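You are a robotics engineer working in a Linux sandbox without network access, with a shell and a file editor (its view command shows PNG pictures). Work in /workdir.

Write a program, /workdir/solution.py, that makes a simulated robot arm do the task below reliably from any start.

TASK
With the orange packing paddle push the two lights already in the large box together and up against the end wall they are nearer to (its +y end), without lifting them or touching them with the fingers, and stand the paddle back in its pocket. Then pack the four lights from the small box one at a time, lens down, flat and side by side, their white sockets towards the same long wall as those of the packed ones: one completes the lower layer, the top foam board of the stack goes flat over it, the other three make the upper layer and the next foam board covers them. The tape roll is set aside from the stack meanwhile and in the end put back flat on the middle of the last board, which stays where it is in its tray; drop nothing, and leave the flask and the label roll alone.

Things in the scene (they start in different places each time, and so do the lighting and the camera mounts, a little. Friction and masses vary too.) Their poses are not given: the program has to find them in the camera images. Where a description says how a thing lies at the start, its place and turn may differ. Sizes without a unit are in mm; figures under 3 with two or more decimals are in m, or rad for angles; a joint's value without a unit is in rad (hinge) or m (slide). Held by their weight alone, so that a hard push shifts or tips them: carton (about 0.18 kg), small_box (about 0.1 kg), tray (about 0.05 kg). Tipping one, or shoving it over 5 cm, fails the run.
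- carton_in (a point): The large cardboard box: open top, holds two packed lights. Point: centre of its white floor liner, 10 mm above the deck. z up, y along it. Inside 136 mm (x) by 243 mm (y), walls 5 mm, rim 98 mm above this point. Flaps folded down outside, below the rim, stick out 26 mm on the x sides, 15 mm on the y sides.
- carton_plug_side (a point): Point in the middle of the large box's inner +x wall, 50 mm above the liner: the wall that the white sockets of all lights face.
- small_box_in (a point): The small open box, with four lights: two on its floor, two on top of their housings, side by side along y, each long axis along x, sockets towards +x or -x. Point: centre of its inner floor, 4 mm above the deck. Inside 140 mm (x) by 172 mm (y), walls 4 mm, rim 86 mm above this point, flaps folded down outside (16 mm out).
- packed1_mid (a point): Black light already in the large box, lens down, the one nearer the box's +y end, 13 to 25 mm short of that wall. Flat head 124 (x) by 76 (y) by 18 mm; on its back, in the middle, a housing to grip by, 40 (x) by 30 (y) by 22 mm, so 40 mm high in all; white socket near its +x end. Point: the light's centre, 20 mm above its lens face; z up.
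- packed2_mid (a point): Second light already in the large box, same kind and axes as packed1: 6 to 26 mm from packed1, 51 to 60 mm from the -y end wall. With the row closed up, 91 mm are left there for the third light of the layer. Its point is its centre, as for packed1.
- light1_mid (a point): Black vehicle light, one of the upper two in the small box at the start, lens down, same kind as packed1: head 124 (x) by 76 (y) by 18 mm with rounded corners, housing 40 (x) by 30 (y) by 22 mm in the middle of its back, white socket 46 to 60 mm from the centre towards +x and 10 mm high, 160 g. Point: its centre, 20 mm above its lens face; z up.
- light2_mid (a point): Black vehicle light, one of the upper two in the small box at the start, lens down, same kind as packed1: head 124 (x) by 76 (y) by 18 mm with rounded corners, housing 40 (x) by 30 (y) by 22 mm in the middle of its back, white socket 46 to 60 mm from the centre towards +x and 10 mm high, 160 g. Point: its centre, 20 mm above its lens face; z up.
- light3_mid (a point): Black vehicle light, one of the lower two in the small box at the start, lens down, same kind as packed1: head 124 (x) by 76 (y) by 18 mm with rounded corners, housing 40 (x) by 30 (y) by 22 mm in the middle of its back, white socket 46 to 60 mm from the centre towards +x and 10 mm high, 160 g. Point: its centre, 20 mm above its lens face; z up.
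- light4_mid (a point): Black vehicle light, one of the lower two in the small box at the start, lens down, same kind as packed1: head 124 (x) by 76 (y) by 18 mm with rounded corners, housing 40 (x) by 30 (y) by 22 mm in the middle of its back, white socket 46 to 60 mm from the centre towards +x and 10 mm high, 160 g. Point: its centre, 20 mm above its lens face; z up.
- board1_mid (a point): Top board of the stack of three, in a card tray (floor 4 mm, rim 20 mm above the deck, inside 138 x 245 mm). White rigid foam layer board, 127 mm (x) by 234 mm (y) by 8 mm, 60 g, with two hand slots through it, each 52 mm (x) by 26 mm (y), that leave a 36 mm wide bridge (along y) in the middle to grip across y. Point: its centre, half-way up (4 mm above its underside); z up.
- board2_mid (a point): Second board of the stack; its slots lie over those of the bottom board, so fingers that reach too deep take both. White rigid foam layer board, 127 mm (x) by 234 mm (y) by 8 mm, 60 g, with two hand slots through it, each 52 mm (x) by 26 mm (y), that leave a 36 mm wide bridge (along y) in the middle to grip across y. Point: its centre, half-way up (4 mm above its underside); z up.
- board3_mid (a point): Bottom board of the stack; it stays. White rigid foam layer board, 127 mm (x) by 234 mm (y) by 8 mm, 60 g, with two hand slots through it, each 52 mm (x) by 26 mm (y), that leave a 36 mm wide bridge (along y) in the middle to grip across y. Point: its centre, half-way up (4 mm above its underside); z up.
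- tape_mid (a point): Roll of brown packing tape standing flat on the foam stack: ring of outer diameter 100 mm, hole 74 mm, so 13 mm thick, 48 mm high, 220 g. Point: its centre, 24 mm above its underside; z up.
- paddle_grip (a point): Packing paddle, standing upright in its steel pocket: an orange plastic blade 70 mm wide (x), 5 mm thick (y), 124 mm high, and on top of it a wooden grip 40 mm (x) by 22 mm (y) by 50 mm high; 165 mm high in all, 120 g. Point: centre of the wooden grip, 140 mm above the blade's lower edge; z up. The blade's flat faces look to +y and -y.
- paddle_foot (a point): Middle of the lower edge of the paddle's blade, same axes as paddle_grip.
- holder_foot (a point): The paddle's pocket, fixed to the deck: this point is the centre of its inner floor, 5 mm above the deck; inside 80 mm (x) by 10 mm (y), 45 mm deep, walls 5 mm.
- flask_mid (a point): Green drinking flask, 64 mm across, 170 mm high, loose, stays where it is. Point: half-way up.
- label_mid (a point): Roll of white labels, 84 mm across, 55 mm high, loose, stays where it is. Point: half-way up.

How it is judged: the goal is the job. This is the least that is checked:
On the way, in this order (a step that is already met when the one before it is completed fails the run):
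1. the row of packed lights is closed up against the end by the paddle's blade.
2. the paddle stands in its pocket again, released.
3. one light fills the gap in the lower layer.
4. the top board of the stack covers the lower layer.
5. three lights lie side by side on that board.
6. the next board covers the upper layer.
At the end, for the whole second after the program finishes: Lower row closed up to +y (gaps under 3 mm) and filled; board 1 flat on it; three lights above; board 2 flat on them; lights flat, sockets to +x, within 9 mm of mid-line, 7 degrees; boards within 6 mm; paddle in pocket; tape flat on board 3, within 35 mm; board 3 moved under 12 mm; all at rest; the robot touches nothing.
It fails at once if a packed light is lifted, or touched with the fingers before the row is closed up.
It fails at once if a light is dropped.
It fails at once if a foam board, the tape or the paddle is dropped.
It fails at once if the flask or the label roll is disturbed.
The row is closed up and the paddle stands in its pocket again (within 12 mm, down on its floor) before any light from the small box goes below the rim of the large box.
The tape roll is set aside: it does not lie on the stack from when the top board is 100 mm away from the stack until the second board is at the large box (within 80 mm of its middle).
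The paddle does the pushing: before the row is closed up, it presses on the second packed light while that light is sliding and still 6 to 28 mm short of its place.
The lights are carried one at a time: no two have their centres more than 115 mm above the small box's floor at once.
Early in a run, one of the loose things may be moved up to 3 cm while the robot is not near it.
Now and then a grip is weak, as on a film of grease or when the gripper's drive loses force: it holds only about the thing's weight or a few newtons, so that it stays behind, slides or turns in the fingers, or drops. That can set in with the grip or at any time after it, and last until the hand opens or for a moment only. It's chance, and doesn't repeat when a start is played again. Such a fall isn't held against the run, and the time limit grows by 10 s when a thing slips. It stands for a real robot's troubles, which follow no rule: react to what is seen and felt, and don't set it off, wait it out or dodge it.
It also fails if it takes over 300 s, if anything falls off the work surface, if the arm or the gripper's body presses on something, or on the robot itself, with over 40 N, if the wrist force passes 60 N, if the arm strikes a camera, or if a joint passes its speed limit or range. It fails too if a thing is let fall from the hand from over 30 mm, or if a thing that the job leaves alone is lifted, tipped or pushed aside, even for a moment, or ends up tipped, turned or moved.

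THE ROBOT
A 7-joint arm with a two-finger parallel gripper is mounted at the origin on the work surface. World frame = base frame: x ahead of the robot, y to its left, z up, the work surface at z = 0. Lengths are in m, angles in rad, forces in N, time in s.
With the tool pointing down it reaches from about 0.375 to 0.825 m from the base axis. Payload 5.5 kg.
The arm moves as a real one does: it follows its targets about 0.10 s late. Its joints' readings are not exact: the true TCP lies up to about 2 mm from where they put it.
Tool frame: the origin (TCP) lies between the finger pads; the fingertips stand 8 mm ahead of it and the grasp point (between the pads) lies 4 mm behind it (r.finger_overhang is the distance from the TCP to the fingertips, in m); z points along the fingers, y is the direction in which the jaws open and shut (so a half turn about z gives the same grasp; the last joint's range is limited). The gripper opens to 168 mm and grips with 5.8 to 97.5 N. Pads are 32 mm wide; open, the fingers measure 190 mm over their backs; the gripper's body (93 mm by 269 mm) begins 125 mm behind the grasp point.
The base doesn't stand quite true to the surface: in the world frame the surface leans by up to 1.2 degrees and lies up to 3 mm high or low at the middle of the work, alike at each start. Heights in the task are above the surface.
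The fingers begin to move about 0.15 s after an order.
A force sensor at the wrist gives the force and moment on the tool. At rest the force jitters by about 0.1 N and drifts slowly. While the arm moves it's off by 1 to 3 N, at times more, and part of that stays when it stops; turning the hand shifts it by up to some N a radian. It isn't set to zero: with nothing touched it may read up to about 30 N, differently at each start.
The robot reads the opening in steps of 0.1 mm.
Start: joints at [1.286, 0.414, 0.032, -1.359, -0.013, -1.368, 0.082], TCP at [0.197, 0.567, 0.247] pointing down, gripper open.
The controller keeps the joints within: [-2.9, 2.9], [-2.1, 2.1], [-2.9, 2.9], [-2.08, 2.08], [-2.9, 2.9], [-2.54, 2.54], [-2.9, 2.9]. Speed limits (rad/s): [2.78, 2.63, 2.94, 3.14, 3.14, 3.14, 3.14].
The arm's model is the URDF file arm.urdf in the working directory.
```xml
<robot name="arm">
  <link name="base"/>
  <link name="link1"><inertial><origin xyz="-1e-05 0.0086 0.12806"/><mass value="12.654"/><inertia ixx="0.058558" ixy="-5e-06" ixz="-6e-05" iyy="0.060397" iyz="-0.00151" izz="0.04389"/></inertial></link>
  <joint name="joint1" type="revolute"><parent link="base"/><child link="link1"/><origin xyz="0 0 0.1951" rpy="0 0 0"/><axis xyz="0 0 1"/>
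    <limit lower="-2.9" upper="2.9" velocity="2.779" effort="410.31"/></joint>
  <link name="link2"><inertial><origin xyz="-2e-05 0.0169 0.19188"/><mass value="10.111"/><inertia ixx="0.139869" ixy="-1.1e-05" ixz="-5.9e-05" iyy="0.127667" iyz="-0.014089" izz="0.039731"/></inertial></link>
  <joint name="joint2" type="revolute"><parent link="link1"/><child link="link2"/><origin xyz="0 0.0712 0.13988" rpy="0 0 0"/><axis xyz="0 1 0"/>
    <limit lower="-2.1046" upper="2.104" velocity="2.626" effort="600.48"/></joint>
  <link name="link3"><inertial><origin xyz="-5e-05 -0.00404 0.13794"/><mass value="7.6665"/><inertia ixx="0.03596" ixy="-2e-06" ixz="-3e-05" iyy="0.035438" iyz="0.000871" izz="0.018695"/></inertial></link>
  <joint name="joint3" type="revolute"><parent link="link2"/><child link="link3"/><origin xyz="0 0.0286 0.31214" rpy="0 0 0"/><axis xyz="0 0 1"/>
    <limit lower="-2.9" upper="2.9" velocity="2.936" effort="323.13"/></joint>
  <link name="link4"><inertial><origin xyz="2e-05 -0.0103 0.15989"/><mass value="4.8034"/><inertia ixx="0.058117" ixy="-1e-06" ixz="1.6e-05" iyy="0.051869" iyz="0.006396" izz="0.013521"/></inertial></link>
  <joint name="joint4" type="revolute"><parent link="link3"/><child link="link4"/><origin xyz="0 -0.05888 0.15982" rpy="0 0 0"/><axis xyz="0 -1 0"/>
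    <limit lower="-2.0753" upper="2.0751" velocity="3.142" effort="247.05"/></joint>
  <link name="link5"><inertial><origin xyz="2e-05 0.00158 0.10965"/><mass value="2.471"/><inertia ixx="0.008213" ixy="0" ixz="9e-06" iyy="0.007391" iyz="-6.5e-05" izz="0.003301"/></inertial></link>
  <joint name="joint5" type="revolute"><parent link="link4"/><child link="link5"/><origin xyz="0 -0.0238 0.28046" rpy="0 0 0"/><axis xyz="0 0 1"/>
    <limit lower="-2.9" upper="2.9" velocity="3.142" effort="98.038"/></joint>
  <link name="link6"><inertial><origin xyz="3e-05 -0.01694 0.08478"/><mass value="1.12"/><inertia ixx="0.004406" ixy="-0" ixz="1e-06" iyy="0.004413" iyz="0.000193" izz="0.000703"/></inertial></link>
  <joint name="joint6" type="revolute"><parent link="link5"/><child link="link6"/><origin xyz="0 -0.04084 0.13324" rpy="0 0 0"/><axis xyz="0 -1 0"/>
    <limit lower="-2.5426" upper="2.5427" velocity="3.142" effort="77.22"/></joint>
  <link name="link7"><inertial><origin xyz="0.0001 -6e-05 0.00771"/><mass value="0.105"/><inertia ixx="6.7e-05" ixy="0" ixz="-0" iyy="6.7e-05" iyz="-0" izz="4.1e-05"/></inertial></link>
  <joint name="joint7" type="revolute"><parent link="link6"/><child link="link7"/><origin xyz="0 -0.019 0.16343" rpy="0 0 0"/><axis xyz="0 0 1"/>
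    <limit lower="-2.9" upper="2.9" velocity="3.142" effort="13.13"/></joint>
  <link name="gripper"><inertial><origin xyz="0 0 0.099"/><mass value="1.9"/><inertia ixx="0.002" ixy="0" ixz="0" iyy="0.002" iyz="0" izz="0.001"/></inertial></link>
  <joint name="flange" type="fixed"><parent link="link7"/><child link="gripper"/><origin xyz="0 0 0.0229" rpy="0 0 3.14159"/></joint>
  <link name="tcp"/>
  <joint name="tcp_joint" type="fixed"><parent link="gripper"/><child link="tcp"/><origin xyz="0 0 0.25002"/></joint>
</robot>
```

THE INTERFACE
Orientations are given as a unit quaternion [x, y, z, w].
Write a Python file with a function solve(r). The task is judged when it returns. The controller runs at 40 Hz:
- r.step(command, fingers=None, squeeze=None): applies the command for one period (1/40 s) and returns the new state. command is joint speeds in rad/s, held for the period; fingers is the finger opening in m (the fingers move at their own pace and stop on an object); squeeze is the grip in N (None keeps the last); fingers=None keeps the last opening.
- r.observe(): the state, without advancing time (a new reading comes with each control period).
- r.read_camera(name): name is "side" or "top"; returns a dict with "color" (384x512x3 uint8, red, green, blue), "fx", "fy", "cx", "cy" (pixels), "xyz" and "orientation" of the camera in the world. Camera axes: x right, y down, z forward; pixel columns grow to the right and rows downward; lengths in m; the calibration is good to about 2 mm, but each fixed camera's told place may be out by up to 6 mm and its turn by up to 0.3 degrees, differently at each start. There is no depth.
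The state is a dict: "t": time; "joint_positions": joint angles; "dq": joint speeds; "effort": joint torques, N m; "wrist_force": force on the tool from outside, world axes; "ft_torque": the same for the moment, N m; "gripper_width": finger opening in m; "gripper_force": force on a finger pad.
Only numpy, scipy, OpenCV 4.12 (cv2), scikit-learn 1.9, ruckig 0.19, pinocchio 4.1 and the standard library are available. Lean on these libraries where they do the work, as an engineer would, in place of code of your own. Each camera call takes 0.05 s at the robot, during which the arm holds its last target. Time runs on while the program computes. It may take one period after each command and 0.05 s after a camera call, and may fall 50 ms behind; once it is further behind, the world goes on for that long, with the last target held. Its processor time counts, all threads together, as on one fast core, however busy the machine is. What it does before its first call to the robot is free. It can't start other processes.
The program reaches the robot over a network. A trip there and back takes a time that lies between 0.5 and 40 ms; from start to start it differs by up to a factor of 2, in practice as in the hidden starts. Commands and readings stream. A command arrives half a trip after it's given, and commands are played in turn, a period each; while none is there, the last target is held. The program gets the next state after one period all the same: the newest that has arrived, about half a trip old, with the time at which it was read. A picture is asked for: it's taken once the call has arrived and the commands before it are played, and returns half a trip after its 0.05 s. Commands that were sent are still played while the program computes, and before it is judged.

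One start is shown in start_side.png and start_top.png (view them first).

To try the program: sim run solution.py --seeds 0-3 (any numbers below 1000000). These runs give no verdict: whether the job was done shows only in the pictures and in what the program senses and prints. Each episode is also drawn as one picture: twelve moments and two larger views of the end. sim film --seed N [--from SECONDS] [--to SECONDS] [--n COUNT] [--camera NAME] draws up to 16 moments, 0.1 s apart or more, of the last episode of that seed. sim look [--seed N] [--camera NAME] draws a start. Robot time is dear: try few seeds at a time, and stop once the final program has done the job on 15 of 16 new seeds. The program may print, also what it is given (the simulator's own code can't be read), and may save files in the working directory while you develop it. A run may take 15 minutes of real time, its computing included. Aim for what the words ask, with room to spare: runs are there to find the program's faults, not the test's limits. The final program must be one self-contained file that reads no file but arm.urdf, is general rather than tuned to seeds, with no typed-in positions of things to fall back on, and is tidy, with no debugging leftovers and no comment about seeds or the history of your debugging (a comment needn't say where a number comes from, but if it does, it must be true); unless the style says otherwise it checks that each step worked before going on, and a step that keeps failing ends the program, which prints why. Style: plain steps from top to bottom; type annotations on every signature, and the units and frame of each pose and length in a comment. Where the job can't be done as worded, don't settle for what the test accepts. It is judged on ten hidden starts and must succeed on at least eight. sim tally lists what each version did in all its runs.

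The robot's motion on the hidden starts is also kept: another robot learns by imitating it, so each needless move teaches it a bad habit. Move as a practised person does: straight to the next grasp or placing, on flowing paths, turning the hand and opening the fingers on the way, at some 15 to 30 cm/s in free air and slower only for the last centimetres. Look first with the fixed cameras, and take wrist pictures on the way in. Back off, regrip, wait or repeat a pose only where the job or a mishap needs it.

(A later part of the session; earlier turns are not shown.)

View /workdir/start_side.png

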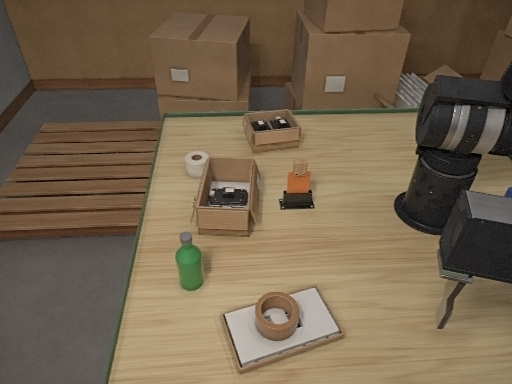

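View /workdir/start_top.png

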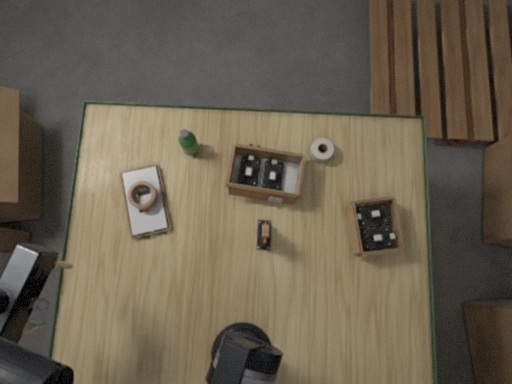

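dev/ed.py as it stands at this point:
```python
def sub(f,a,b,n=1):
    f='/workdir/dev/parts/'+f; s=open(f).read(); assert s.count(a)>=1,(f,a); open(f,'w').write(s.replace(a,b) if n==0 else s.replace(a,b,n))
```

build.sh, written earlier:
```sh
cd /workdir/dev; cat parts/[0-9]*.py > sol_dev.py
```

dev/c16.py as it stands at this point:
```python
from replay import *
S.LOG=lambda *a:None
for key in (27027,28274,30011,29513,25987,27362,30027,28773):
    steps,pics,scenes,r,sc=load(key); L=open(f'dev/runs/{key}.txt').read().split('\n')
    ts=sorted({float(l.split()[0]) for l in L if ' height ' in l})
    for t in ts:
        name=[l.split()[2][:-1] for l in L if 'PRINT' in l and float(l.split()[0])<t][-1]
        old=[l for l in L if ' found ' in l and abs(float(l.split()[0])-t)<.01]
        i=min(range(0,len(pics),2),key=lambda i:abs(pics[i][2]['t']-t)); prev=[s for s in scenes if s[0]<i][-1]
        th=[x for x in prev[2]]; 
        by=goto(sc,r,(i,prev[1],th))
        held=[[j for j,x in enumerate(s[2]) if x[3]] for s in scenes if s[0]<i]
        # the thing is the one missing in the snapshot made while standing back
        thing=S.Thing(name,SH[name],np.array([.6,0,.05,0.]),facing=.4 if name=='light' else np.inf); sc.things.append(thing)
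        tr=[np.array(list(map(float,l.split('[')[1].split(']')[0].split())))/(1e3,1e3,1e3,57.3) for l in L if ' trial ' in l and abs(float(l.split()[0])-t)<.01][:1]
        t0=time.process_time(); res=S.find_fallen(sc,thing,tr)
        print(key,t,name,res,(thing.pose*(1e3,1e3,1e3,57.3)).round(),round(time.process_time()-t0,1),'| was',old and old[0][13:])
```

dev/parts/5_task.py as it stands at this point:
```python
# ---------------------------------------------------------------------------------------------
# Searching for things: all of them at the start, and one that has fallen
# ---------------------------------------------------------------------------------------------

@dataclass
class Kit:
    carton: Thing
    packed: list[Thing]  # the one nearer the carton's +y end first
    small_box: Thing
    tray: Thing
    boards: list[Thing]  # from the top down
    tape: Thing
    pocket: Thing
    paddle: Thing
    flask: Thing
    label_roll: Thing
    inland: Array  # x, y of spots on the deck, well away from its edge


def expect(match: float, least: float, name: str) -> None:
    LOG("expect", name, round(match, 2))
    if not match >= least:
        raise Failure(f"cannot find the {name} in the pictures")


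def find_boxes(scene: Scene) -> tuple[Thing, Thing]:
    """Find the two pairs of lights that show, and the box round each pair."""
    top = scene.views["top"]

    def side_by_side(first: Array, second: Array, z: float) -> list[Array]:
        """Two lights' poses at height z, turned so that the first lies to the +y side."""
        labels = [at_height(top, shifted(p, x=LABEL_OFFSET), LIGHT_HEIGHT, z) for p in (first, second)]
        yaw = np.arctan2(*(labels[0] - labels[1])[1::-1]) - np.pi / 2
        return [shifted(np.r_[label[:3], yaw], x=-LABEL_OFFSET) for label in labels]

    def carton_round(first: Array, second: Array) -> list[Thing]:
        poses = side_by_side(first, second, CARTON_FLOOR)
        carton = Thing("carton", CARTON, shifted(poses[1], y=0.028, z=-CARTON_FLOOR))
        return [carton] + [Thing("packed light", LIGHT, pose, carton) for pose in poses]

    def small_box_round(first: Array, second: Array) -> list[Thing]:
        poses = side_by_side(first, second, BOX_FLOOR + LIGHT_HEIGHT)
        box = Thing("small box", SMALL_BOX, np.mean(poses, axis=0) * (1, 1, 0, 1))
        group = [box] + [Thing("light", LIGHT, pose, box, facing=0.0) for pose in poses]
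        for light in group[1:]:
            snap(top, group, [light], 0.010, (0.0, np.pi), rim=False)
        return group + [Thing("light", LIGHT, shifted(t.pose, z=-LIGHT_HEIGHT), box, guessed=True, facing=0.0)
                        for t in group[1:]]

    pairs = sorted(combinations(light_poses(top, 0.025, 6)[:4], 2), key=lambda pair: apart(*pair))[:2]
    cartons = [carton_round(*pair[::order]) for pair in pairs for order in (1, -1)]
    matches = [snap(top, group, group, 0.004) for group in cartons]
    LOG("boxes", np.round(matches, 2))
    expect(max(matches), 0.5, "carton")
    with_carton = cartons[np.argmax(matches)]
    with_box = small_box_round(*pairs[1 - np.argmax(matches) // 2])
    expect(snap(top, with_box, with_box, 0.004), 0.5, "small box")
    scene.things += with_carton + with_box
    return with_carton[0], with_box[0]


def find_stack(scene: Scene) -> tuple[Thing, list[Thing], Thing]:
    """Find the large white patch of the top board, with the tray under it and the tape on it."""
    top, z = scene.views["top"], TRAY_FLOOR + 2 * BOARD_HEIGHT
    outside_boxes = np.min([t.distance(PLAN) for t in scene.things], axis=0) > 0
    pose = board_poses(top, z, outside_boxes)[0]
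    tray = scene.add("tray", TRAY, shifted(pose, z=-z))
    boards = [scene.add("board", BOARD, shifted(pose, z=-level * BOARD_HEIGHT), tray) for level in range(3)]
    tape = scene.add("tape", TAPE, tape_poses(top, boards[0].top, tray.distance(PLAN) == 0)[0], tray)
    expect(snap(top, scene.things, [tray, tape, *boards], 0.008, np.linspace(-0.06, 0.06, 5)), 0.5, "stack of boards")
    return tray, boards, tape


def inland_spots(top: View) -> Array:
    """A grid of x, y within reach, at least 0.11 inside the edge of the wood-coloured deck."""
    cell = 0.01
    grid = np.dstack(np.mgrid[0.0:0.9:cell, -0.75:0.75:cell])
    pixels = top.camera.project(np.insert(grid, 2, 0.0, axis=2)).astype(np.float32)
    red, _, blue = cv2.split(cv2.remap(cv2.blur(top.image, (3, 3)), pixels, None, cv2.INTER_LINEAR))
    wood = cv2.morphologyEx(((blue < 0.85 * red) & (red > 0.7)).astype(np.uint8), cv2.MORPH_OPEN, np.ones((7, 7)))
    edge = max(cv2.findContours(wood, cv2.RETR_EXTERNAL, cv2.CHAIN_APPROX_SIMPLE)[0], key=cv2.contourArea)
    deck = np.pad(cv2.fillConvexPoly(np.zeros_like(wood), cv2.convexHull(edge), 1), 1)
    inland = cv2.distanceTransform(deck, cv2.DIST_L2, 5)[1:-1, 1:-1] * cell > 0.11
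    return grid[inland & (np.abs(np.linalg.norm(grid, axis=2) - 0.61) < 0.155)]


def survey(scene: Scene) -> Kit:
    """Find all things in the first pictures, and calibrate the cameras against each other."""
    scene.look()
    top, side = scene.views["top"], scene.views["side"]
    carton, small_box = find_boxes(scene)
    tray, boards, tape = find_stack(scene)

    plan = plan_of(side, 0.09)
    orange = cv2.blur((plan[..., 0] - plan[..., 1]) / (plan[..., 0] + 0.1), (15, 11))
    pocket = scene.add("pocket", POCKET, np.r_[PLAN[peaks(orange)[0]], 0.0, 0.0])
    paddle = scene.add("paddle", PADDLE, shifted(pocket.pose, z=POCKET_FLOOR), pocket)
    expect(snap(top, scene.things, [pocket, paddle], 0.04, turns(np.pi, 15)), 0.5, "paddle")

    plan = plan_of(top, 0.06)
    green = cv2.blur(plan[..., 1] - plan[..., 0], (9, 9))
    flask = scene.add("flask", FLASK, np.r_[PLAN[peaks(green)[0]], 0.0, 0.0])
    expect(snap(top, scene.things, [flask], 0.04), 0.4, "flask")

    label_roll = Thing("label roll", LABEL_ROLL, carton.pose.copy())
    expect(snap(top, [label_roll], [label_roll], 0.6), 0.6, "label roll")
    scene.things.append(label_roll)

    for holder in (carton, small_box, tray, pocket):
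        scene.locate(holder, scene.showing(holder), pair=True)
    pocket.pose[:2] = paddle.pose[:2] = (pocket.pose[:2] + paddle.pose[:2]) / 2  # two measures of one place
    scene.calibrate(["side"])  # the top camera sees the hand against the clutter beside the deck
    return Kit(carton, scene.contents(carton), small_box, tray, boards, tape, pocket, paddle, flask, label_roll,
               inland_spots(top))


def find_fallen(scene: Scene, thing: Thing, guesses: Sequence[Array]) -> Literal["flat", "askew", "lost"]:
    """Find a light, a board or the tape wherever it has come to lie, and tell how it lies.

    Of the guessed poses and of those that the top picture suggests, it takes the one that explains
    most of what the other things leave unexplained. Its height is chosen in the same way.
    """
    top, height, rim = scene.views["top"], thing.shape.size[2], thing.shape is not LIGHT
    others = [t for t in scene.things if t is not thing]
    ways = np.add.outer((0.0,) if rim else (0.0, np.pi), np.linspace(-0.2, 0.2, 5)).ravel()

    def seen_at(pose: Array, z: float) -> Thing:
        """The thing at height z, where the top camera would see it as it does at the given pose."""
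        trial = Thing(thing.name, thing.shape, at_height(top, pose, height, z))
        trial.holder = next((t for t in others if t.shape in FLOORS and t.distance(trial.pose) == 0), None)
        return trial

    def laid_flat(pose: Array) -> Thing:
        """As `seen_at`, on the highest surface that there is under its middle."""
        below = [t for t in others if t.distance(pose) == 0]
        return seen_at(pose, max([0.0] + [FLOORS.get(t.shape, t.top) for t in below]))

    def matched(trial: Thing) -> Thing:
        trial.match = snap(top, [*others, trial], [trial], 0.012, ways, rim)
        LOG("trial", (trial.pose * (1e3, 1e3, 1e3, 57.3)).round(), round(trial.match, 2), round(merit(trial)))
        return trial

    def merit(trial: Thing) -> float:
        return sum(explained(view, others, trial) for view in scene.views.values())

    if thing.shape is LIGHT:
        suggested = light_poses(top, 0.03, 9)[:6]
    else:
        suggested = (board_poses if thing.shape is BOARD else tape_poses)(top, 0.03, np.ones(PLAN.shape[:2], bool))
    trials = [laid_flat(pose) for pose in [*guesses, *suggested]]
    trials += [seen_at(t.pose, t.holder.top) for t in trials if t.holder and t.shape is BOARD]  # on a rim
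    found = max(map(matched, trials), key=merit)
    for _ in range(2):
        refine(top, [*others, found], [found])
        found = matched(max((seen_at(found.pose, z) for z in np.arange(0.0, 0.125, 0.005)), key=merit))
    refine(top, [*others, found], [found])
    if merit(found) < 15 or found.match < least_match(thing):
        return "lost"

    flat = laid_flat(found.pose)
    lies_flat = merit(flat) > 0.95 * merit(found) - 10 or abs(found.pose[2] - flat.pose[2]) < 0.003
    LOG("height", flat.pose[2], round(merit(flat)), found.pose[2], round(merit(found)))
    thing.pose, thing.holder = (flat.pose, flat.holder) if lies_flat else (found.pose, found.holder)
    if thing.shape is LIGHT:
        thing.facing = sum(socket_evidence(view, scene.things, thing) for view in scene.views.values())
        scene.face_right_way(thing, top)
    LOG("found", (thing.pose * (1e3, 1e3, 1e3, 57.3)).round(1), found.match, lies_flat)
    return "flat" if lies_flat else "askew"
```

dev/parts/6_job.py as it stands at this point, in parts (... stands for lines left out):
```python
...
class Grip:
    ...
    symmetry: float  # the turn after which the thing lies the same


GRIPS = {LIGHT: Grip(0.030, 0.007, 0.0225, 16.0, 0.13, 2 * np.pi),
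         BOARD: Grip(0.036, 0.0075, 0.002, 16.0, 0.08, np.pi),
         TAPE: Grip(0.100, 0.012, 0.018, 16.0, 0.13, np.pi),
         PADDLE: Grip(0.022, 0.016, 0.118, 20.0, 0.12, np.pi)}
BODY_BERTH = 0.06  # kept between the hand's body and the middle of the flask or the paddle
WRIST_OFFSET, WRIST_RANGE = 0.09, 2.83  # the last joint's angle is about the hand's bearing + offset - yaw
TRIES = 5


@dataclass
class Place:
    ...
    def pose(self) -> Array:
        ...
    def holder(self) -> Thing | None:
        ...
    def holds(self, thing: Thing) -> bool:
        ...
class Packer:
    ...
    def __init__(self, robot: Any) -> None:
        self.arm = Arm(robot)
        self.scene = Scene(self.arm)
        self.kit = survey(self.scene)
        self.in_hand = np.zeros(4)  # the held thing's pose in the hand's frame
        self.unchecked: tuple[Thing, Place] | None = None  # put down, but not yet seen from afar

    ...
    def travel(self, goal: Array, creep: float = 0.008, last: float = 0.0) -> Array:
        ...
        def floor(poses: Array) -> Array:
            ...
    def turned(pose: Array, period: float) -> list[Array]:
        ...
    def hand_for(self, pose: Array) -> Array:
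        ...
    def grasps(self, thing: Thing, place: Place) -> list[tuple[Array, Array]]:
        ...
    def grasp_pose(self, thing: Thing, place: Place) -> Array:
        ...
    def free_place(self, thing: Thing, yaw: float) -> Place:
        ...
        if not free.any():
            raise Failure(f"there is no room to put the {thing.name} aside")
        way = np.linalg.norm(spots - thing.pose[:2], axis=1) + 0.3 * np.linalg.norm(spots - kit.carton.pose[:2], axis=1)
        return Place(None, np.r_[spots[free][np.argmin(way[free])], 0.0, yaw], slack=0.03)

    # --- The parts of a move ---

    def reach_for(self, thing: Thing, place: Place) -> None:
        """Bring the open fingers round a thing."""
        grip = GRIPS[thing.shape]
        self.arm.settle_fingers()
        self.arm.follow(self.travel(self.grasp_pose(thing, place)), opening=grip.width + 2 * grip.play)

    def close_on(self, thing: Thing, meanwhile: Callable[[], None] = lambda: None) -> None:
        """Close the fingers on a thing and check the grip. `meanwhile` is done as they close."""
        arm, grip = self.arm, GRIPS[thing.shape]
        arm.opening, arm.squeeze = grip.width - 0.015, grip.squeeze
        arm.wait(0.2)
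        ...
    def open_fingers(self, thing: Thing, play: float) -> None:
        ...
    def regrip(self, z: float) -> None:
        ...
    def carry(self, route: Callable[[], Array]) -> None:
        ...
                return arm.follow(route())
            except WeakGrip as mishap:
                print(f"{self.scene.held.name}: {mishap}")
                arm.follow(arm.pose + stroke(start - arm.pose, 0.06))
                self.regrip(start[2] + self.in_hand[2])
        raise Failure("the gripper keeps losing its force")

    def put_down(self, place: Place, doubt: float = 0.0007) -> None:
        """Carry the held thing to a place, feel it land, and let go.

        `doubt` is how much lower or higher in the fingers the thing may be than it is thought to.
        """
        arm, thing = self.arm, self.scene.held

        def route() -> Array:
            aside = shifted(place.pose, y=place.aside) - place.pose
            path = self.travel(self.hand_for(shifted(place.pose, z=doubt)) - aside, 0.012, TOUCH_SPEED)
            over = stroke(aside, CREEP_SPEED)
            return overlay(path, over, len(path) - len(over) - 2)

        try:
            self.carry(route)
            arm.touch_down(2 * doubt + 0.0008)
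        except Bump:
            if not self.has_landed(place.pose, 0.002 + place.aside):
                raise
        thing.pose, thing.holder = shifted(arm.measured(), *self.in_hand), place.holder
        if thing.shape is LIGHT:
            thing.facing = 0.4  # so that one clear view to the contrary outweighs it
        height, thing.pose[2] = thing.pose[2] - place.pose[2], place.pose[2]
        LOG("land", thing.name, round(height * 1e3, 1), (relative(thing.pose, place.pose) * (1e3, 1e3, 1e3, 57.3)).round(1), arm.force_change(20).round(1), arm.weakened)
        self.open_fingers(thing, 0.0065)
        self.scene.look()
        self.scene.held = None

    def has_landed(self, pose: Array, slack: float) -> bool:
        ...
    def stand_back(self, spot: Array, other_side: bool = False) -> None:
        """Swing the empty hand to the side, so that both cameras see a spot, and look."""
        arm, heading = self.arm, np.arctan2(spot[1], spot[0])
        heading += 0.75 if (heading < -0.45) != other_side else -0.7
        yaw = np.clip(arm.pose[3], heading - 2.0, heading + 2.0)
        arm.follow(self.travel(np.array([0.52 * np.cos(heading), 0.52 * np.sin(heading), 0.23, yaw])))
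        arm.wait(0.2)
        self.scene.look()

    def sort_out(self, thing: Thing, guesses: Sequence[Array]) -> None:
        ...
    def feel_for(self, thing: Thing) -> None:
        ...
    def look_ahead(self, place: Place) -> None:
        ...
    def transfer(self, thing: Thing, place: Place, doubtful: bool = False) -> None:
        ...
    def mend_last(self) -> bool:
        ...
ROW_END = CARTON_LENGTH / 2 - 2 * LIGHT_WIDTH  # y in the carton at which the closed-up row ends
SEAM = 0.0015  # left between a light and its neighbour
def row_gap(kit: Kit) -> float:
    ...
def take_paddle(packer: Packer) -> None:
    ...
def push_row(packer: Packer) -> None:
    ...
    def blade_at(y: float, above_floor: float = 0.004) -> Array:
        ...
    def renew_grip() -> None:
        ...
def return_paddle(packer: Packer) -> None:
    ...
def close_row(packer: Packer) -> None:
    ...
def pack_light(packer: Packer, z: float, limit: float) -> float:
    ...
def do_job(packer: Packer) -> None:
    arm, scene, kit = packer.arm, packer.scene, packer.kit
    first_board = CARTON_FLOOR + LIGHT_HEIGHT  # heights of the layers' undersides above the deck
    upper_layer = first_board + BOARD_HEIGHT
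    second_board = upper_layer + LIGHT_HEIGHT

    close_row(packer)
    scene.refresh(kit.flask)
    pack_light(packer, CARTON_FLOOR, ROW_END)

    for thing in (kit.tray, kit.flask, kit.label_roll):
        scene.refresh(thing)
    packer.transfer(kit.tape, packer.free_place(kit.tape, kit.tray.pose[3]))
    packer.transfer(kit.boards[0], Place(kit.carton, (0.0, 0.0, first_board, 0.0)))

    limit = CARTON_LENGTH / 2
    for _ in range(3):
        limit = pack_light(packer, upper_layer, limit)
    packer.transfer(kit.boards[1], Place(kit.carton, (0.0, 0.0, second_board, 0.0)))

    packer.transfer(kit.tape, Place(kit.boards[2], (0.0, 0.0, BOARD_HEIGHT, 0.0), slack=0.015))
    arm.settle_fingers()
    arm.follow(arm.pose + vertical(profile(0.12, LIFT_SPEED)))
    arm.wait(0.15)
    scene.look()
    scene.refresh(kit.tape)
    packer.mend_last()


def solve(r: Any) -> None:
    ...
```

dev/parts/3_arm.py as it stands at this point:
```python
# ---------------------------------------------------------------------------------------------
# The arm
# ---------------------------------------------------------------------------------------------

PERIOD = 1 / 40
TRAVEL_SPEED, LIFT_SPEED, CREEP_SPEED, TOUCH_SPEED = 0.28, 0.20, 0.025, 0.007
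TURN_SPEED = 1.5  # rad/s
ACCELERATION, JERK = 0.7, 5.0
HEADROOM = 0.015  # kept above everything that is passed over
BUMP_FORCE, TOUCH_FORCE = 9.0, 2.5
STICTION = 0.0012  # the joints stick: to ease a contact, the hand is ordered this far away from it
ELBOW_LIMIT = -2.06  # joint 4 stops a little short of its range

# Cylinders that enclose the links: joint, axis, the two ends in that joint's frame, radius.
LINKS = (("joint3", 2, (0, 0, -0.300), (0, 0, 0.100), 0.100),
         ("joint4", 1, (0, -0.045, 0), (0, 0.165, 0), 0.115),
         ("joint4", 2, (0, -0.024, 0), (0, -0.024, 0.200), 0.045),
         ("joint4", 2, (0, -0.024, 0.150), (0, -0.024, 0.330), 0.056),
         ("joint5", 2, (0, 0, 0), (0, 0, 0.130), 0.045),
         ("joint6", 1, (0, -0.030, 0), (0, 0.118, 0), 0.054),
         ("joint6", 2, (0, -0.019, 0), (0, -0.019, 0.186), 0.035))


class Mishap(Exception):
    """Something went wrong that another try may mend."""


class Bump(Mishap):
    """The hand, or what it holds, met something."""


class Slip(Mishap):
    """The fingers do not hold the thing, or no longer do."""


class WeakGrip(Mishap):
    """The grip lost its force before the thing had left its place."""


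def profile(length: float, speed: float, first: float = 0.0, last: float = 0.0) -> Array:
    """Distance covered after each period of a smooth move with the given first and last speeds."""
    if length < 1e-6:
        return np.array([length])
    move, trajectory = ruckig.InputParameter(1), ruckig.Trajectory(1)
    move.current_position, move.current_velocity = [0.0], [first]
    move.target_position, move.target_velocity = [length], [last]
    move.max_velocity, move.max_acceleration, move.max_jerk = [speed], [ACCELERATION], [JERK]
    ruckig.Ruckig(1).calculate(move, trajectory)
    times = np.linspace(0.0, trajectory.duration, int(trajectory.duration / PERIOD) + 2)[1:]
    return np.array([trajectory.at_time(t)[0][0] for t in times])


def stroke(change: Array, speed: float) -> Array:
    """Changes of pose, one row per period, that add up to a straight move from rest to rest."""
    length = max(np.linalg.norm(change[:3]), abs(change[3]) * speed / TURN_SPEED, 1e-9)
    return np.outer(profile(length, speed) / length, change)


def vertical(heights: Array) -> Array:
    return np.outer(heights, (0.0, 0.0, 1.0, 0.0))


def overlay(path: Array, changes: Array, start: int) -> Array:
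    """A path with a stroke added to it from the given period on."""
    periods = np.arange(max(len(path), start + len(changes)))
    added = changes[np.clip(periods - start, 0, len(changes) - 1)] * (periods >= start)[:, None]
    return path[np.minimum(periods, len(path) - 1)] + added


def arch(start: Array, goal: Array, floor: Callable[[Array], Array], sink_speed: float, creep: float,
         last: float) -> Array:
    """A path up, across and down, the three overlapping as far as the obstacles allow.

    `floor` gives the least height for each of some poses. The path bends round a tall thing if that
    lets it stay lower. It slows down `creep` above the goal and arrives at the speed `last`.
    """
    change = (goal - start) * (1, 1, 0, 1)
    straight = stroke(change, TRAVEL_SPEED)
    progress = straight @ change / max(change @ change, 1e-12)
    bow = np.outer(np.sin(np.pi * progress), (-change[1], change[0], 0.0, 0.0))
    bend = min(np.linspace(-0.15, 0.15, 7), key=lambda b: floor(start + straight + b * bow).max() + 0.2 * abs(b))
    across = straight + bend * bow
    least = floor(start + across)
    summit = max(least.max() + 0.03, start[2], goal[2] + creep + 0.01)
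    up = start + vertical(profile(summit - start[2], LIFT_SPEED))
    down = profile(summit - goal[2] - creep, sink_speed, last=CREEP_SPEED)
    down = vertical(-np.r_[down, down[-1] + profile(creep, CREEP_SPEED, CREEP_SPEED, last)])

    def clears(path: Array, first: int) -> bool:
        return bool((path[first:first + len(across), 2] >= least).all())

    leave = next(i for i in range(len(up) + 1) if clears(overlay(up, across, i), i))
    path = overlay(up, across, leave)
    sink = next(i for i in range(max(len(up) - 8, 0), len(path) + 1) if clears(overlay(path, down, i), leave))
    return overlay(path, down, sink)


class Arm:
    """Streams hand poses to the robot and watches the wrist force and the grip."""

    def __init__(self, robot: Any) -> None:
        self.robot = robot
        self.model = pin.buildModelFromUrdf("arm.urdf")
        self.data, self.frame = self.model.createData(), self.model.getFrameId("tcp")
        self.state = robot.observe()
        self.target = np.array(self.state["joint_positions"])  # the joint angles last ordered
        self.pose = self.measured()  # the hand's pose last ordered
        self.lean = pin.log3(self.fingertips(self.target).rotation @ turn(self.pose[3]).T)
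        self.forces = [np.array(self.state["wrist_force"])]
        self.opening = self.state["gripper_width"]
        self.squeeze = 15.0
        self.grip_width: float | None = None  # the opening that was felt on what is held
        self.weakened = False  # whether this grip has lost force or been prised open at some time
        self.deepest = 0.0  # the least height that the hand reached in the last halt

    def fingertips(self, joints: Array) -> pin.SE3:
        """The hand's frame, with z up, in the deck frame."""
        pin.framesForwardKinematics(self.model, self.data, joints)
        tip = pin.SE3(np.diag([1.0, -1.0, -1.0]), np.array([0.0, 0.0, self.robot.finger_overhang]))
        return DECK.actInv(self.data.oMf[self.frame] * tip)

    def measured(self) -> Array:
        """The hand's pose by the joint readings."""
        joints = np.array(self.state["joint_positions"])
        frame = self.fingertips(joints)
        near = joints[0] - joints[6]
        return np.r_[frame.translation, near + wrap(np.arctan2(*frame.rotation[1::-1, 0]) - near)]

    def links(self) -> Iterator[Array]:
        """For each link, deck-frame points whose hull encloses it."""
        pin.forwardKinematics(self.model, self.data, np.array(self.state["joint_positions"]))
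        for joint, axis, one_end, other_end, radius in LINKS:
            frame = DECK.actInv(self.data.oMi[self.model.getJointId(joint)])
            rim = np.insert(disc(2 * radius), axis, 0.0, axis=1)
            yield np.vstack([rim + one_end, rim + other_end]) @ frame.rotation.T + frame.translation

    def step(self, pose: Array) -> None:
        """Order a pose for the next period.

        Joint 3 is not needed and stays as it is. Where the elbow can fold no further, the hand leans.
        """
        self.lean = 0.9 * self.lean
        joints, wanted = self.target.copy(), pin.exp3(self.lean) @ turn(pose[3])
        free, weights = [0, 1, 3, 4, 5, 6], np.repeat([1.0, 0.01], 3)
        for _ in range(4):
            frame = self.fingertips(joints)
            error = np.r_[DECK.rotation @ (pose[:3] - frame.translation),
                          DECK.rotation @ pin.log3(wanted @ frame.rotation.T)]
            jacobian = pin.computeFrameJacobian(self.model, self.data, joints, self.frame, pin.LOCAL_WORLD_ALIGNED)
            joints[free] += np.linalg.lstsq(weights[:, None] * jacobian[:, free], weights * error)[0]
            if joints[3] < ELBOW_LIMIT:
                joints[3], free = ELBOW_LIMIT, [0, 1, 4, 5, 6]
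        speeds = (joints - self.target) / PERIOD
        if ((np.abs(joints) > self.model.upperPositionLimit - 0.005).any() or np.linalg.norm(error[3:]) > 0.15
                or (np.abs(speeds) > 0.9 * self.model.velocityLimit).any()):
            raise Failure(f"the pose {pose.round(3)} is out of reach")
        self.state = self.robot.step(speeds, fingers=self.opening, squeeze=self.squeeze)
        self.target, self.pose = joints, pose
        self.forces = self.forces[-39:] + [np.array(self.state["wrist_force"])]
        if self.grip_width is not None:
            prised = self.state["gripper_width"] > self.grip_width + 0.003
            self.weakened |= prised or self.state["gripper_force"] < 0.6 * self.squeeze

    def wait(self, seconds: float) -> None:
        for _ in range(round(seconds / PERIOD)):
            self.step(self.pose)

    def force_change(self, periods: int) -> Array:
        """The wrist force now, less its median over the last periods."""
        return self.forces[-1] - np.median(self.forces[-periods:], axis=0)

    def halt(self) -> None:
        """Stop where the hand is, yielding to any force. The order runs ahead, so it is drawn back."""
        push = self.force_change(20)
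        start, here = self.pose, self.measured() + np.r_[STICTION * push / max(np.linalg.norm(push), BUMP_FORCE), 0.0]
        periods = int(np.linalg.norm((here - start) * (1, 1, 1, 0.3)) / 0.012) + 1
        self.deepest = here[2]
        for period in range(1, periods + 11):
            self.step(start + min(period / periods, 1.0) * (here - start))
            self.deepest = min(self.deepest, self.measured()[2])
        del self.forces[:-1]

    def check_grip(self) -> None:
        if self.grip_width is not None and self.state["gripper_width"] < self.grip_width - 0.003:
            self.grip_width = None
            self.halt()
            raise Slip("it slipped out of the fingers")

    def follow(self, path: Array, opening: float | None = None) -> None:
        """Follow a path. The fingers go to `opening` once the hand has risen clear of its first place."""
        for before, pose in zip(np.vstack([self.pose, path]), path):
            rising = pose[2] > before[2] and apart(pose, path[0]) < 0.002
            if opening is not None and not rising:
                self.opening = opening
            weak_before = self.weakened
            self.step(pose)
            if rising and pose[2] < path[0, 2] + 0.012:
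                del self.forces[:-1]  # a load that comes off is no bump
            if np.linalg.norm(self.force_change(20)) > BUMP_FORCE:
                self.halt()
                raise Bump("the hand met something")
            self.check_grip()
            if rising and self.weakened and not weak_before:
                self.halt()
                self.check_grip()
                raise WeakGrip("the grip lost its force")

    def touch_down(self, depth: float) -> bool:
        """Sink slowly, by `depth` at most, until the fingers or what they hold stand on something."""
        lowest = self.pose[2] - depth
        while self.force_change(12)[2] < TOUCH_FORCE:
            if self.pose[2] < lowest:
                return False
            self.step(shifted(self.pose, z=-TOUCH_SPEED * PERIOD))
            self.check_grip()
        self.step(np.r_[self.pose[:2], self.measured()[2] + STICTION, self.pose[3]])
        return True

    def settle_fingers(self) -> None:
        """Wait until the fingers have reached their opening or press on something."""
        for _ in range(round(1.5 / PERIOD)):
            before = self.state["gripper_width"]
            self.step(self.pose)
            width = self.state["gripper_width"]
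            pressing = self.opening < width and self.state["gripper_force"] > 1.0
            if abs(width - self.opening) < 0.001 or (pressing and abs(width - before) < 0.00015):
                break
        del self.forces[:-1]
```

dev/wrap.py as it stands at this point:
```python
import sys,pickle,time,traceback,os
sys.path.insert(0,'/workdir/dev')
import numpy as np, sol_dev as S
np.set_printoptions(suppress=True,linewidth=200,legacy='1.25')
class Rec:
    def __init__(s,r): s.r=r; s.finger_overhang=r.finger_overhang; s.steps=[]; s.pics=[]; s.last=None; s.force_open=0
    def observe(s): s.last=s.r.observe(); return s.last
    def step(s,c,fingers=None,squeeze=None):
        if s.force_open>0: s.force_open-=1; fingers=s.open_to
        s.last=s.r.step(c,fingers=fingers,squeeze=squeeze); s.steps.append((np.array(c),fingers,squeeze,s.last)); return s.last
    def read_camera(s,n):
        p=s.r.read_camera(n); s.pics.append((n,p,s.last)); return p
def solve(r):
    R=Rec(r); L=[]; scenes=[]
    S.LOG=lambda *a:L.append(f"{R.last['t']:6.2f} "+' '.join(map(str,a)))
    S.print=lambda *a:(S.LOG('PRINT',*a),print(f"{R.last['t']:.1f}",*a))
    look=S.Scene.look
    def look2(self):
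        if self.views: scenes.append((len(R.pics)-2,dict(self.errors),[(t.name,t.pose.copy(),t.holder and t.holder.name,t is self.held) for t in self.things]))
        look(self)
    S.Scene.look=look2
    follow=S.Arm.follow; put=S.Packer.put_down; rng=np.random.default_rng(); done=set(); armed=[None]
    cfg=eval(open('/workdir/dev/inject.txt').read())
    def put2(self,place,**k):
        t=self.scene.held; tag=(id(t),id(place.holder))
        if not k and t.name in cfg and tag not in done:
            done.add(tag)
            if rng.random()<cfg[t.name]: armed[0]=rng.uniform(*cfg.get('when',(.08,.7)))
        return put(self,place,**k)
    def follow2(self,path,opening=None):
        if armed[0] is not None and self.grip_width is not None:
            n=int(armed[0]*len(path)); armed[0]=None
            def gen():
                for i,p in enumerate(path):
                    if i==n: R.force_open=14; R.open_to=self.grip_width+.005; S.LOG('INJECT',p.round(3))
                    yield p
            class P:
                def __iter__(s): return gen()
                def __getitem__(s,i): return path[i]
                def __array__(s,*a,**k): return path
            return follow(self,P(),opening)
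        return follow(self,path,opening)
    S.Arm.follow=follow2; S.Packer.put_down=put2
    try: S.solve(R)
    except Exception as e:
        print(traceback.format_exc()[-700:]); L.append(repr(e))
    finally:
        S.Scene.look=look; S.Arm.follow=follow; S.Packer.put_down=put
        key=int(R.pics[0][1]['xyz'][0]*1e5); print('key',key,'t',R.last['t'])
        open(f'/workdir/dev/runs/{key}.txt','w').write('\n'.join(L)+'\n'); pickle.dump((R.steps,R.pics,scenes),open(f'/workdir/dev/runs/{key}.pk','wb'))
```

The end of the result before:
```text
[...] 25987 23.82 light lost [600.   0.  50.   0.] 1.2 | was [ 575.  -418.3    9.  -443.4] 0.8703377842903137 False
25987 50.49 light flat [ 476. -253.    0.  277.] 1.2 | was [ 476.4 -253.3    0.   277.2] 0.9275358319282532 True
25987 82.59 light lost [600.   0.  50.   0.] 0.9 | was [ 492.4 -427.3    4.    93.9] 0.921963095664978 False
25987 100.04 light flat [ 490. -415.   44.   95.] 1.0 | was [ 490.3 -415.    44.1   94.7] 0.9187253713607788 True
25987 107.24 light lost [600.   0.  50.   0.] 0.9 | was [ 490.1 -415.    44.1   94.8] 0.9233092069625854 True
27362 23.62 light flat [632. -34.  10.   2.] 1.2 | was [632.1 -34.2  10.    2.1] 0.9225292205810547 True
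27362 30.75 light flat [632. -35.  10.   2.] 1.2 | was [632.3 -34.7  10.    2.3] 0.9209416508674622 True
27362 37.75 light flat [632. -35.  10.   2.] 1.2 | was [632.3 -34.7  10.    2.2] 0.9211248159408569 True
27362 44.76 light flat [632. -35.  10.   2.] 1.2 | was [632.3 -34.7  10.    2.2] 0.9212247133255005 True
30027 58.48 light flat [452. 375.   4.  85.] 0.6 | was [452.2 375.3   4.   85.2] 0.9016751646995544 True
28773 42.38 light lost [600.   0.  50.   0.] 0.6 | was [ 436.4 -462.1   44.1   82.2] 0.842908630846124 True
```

```bash
cd /workdir/dev; export OMP_NUM_THREADS=1; sed 's/^S.LOG=lambda \*a:None/S.LOG=print/; s/for key in (.*):/for key in (28773,):/' c16.py > c17.py; cat >> c17.py <<'E'
print([(t.name,(t.pose*(1e3,1e3,1e3,57.3)).round()) for t in sc.things if 'light'==t.name or t.name=='small box'])
v=sc.views['top']; cv2.imwrite('dev/a.png',np.hstack([overlay(sc,'top',6)[160*6:260*6,340*6:440*6],cv2.resize((np.clip(v.image[160:260,340:440]/1.6,0,1)*255).astype('u1')[...,::-1],None,fx=6,fy=6,interpolation=cv2.INTER_CUBIC)]))
E
python3 c17.py
```

View /workdir/dev/a.png

```text
spots [ 0.25  0.17 -1.   -1.   -1.   -1.    0.18  0.09 -1.  ]
trial [ 438. -460.   44.   81.] 0.84 54
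trial [ 506. -652.    0.   49.] 0.17 115
trial [209. -81.   0. 294.] 0.23 -435
trial [ 209. -340.    0.  221.] 0.28 -299
trial [188. -37.   0. 330.] -1.0 -384
trial [ 198. -307.    0.    0.] -1.0 -300
trial [ 198. -270.    0.    0.] -1.0 -325
trial [ 492. -585.  120.   54.] 0.09 210
trial [ 492. -587.  120.   60.] 0.2 221
28773 42.38 light lost [600.   0.  50.   0.] 0.7 | was [ 436.4 -462.1   44.1   82.2] 0.842908630846124 True
[('small box', array([ 480., -469.,    0.,  -98.])), ('light', array([605.,  -2.,  10.,   1.])), ('light', array([ 523., -470.,    4.,   83.])), ('light', array([ 443., -456.,    4., -278.])), ('light', array([600.,   0.,  50.,   0.]))]
```

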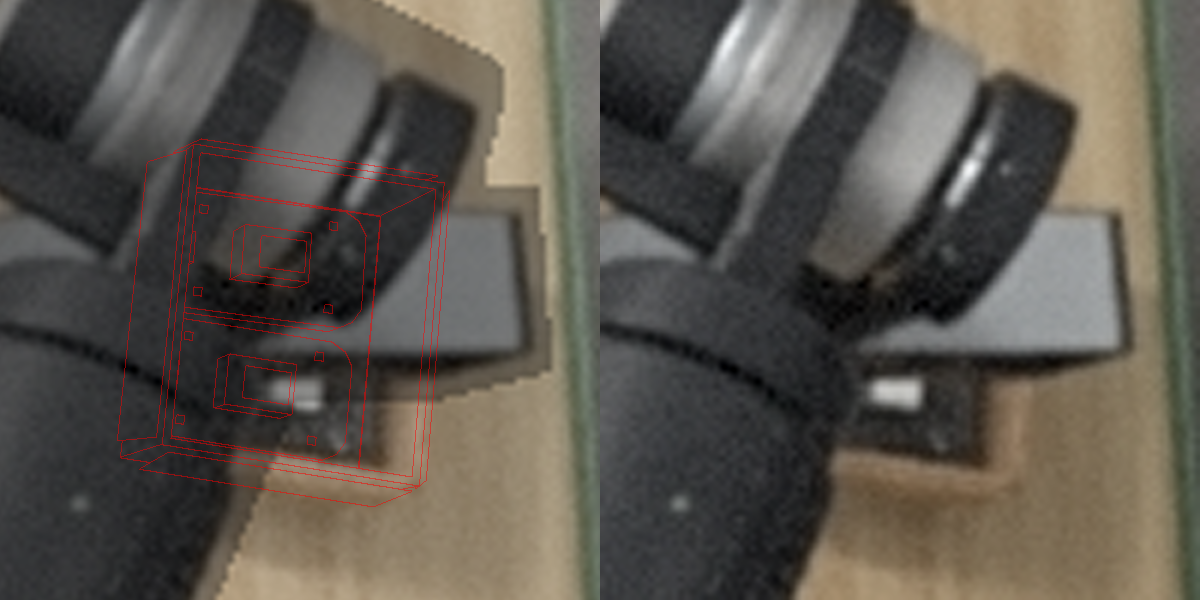

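```bash
cd /workdir/dev; export OMP_NUM_THREADS=1; python3 - <<'E'
from ed import sub
t='5_task.py'
sub(t,'''    found = max(map(matched, trials), key=merit)
''','''    found = max(map(matched, trials), key=lambda t: merit(t) * max(t.match, 0.0) ** 2)
''')
sub(t,'''< 0.003
    LOG("height"''','''< 0.003
    if flat.holder and flat.pose[2] < flat.holder.top:
        lies_flat &= flat.holder.distance(corners_of(flat)).max() < 0.002
    LOG("height"''')
E
sed -n '/def sort_out/,/^# ----/p' parts/6_job.py
```

```text
    def sort_out(self, thing: Thing, guesses: Sequence[Array]) -> None:
        """After a mishap: free the hand, find the thing, and lay it flat on the deck if it is askew."""
        arm, scene = self.arm, self.scene
        for _ in range(TRIES):
            if scene.held and arm.grip_width is not None:
                thing.pose = shifted(arm.pose, *self.in_hand)
                aside = self.free_place(thing, thing.pose[3])
                self.put_down(aside, doubt=0.025)
                guesses = [aside.pose]
            spot = arm.pose
            if arm.opening < arm.state["gripper_width"] + 0.001:
                self.open_fingers(thing, 0.0065)
            arm.settle_fingers()
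            scene.held, scene.things = None, [t for t in scene.things if t is not thing]
            self.stand_back(spot)
            scene.things.append(thing)
            lies = find_fallen(scene, thing, guesses)
            if lies == "lost":
                self.stand_back(spot, other_side=True)
                lies = find_fallen(scene, thing, guesses)
            if lies == "lost":
                raise Failure(f"cannot find the {thing.name}; it may have fallen on its side or its back")
            if lies == "flat":
                scene.refresh(thing)
                return
            print(f"{thing.name}: it does not lie flat")
            self.feel_for(thing)
        raise Failure(f"cannot get the {thing.name} to lie flat")

    def feel_for(self, thing: Thing) -> None:
        """Grip a thing that lies askew, feeling the way down."""
        arm, grip = self.arm, GRIPS[thing.shape]
        hand = min(self.turned(shifted(thing.pose, z=grip.height), np.pi), key=lambda p: abs(p[3] - arm.pose[3]))
        above = thing.top + 0.015
        creep = max(thing.holder.top - above if thing.holder else 0.0, 0.01)
        opening = grip.width + 2 * grip.play + (0.0 if thing.shape is BOARD else 0.008)
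        arm.follow(self.travel(np.r_[hand[:2], above, hand[3]], creep, TOUCH_SPEED), opening)
        if arm.touch_down(above - hand[2] + 0.01):
            arm.follow(arm.pose + vertical(profile(0.0015, CREEP_SPEED)))
        self.close_on(thing)
        self.in_hand[2] = -grip.height

    # --- A whole move ---

    def look_ahead(self, place: Place) -> None:
        """With the hand at a thing, sight the hand, the place, and what was put down last."""
        self.scene.look()
        self.scene.calibrate()
        if self.unchecked:
            self.scene.refresh(self.unchecked[0])
        if place.holder:
            self.scene.refresh(place.holder)

    def transfer(self, thing: Thing, place: Place, doubtful: bool = False) -> None:
        """Move a light, a board or the tape to a place, and see to it that it lies there."""
        source = thing.pose.copy()
        for _ in range(TRIES):
            try:
                if doubtful:
                    self.sort_out(thing, [source, place.pose])
                    if place.holds(thing):
                        return
                doubtful = True
                self.scene.refresh(thing)
                if thing.guessed or thing.facing < 0.15 or thing.match < least_match(thing):
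                    self.stand_back(thing.pose)
                    self.scene.refresh(thing)
                if not self.grasps(thing, place):  # too far for the wrist: turn it in two goes
                    halfway = [self.free_place(thing, thing.pose[3] + yaw) for yaw in (np.pi / 2, -np.pi / 2)]
                    self.transfer(thing, max(halfway, key=lambda p: len(self.grasps(thing, p))))
                    self.unchecked, doubtful = None, False
                    continue
                source = thing.pose.copy()
                self.reach_for(thing, place)
                self.close_on(thing, lambda: self.look_ahead(place))
                if self.mend_last():
                    doubtful = False
                    continue
                self.put_down(place)
                self.unchecked = thing, place
                return
            except Mishap as mishap:
                print(f"{thing.name}: {mishap}")
        raise Failure(f"cannot get the {thing.name} to its place")

    def mend_last(self) -> bool:
        """If what was put down last is seen to lie wrong, let go, put it right, and return True."""
        last, self.unchecked = self.unchecked, None
        if last is None or last[0] is self.scene.held or last[1].holds(last[0]):
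            return False
        print(f"{last[0].name}: it does not lie where it was put")
        if self.scene.held:
            self.open_fingers(self.scene.held, 0.0065)
            self.scene.held = None
        self.transfer(*last, doubtful=True)
        return True


# ---------------------------------------------------------------------------------------------
```

```bash
cd /workdir/dev; export OMP_NUM_THREADS=1; python3 - <<'E'
from ed import sub
j='6_job.py'
a=open('parts/'+j).read(); i=a.index('    def sort_out'); k=a.index('# ----',i)
a=a[:i]+'''    def sort_out(self, thing: Thing, guesses: Sequence[Array]) -> None:
        """After a mishap: free the hand, find the thing, and lay it flat on the deck if it is askew."""
        arm, scene = self.arm, self.scene
        for _ in range(TRIES):
            if scene.held:
                thing.pose = shifted(arm.pose, *self.in_hand)
            if arm.grip_width is not None:
                aside = self.free_place(thing, thing.pose[3])
                self.put_down(aside, doubt=0.025)
                guesses = [aside.pose]
            elif arm.opening < arm.state["gripper_width"] + 0.001:
                self.open_fingers(thing, RELEASE_PLAY)
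            arm.settle_fingers()
            scene.held, lies = None, "lost"
            for other_side in (False, True):
                if lies == "lost":
                    self.stand_back(thing.pose, other_side)
                    lies = find_fallen(scene, thing, guesses)
            if lies == "lost":
                raise Failure(f"cannot find the {thing.name}; it may have fallen on its side or its back")
            if lies == "flat":
                return scene.refresh(thing)
            print(f"{thing.name}: it does not lie flat")
            thing.pose[2] -= 0.008  # take it deeply, since it slopes
            self.reach_for(thing, Place(None, thing.pose), doubt=thing.shape.size[2] + 0.02 - GRIPS[thing.shape].height)
            self.close_on(thing)
            self.in_hand[2] = -GRIPS[thing.shape].height
        raise Failure(f"cannot get the {thing.name} to lie flat")

    def mend_placed(self) -> bool:
        """If a thing that was put down is seen to lie wrong, let go, put it right, and return True."""
        wrong = [(t, place) for t, place in self.placed.items() if not place.holds(t)]
        self.placed = {t: place for t, place in self.placed.items() if t.shape is LIGHT}
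        if wrong and self.scene.held:
            self.open_fingers(self.scene.held, RELEASE_PLAY)
            self.scene.held = None
        for thing, place in wrong:
            print(f"{thing.name}: it does not lie where it was put")
            self.transfer(thing, place, lost=True)
        return bool(wrong)

    # --- A whole move ---

    def look_ahead(self, place: Place) -> None:
        """With the hand at a thing, sight the hand, the thing's place, and what was put down before."""
        self.scene.look()
        self.scene.calibrate()
        for thing in [*self.placed, place.base]:
            if thing:
                self.scene.refresh(thing)

    def transfer(self, thing: Thing, place: Place, lost: bool = False) -> None:
        """Move a light, a board or the tape to a place. If it is `lost`, search for it first."""
        source, doubt = thing.pose.copy(), 0.0
        self.placed.pop(thing, None)
        for _ in range(TRIES):
            try:
                if lost:
                    self.sort_out(thing, [source, place.pose])
                    lost, doubt = False, 0.006
                    if place.holds(thing):
                        break
                self.scene.refresh(thing)
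                if thing.guessed or thing.facing < 0.15 or thing.match < least_match(thing):
                    self.stand_back(thing.pose)
                    self.scene.refresh(thing)
                if not self.grasps(thing, place):  # too far for the wrist: turn it in two goes
                    halfway = [self.free_place(thing, thing.pose[3] + yaw) for yaw in (np.pi / 2, -np.pi / 2)]
                    self.transfer(thing, max(halfway, key=lambda p: len(self.grasps(thing, p))))
                    del self.placed[thing]
                    continue
                source = thing.pose.copy()
                self.reach_for(thing, place, doubt)
                self.close_on(thing, lambda: self.look_ahead(place))
                if not self.mend_placed():
                    self.put_down(place, doubt)
                    break
            except Mishap as mishap:
                print(f"{thing.name}: {mishap}")
                lost = True
        else:
            raise Failure(f"cannot get the {thing.name} to its place")
        self.placed[thing] = place


'''+a[k:]
open('parts/'+j,'w').write(a)
sub(j,'''        self.unchecked: tuple[Thing, Place] | None = None  # put down, but not yet seen from afar
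''','''        self.placed: dict[Thing, Place] = {}  # to keep an eye on: the lights, and what was put down last
''')
sub(j,'packer.mend_last()','packer.mend_placed()')
sub(j,'self.open_fingers(thing, 0.0065)','self.open_fingers(thing, RELEASE_PLAY)',0)
sub(j,'''BODY_BERTH =''','''RELEASE_PLAY = 0.0065  # left on each side by the fingers when they let go
BODY_BERTH =''')
sub(j,'''    def reach_for(self, thing: Thing, place: Place) -> None:
        """Bring the open fingers round a thing."""
        grip = GRIPS[thing.shape]
        self.arm.settle_fingers()
        self.arm.follow(self.travel(self.grasp_pose(thing, place)), opening=grip.width + 2 * grip.play)
''','''    def reach_for(self, thing: Thing, place: Place, doubt: float = 0.0) -> None:
        """Bring the open fingers round a thing. If it may lie `doubt` higher, feel the way down."""
        arm, grip = self.arm, GRIPS[thing.shape]
        arm.settle_fingers()
        hand, opening = shifted(self.grasp_pose(thing, place), z=doubt), grip.width + 2 * grip.play
        if doubt == 0:
            return arm.follow(self.travel(hand), opening)
        arm.follow(self.travel(hand, 0.02, TOUCH_SPEED), opening)
        if arm.touch_down(doubt):
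            arm.follow(arm.pose + vertical(profile(0.0015, CREEP_SPEED)))
''')
sub(j,'''doubt: float = 0.0007) -> None:''','''doubt: float = 0.0) -> None:''')
sub(j,'''shifted(place.pose, z=doubt)) - aside''','''shifted(place.pose, z=doubt + 0.0007)) - aside''')
sub(j,'''touch_down(2 * doubt + 0.0008)''','''touch_down(2 * doubt + 0.0022)''')
sub(j,'''        arm.follow(self.travel(np.array([0.52''','''        arm.follow(self.travel(np.array([0.52''')
sub('3_arm.py','''            if self.pose[2] < lowest:
                return False
            self.step(shifted(self.pose, z=-TOUCH_SPEED * PERIOD))''','''            if self.pose[2] <= lowest:
                return False
            self.step(np.r_[self.pose[:2], max(self.pose[2] - TOUCH_SPEED * PERIOD, lowest), self.pose[3]])''')
E
sed -i 's/def put2(self,place,\*\*k):/def put2(self,place,doubt=0.):/; s/if not k and t.name/if not doubt and t.name/; s/return put(self,place,\*\*k)/return put(self,place,doubt)/' wrap.py; sh build.sh; python3 c16.py | cut -c1-70 | grep -v flat;  echo "{'light':.4,'board':1,'tape':0,'when':(.5,.72)}" > inject.txt; cd ..; sim run dev/wrap.py --seeds 11-14
```

```text
27027 48.62 board askew [551.  24. 110. 165.] 0.7 | was []
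28274 43.57 board askew [546. 221.  40.  52.] 0.9 | was [544.8 219.8  
28274 101.98 board askew [522. 279.  15.  72.] 0.7 | was [521.5 279.3 
28274 117.78 board askew [553. 439.  10.  73.] 0.7 | was [552.8 437.8 
30011 79.6 board askew [486. 254.  15.  69.] 1.0 | was [486.5 254.4  1
25987 23.82 light lost [600.   0.  50.   0.] 0.8 | was [ 575.  -418.3 
25987 82.59 light lost [600.   0.  50.   0.] 0.6 | was [ 492.4 -427.3 
25987 107.24 light lost [600.   0.  50.   0.] 0.7 | was [ 490.1 -415. 
seed 11: ran (83.0 s, 4.78 s of it while the program computed)
  peaks (forces smoothed over 0.04 s; joint_speed as a share of its limit): {'wrist_N': 12.31, 'joint_speed': 0.63}
  printed:
    36.4 board: it slipped out of the fingers
    70.8 board: it slipped out of the fingers
    81.5 Done: the carton is packed.
    key 27027 t 81.475
seed 12: ran (114.96 s, 7.36 s of it while the program computed)
  peaks (forces smoothed over 0.04 s; joint_speed as a share of its limit): {'wrist_N': 20.56, 'joint_speed': 0.52}
  printed:
    21.9 light: it slipped out of the fingers
    48.5 board: it slipped out of the fingers
    74.4 light: the hand met something
    101.8 board: it slipped out of the fingers
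    113.5 Done: the carton is packed.
    key 28274 t 113.45
seed 13: ran (97.38 s, 6.39 s of it while the program computed)
  peaks (forces smoothed over 0.04 s; joint_speed as a share of its limit): {'wrist_N': 13.59, 'joint_speed': 0.58}
  printed:
    35.7 board: it slipped out of the fingers
    45.7 light: it slipped out of the fingers
    58.6 light: it slipped out of the fingers
    76.2 board: it slipped out of the fingers
    95.8 Done: the carton is packed.
    key 29756 t 95.8083
seed 14: ran (105.38 s, 7.55 s of it while the program computed)
  peaks (forces smoothed over 0.04 s; joint_speed as a share of its limit): {'wrist_N': 36.83, 'joint_speed': 0.62}
  printed:
    36.4 board: it slipped out of the fingers
    55.1 light: it slipped out of the fingers
    73.9 light: it slipped out of the fingers
    93.7 board: it slipped out of the fingers
    104.0 Done: the carton is packed.
    key 29434 t 103.9833
seed 11 drawn, picture: /workdir/pics/film_53_11.png
seed 12 drawn, picture: /workdir/pics/film_53_12.png
seed 13 drawn, picture: /workdir/pics/film_53_13.png
seed 14 drawn, picture: /workdir/pics/film_53_14.png
4 run
```

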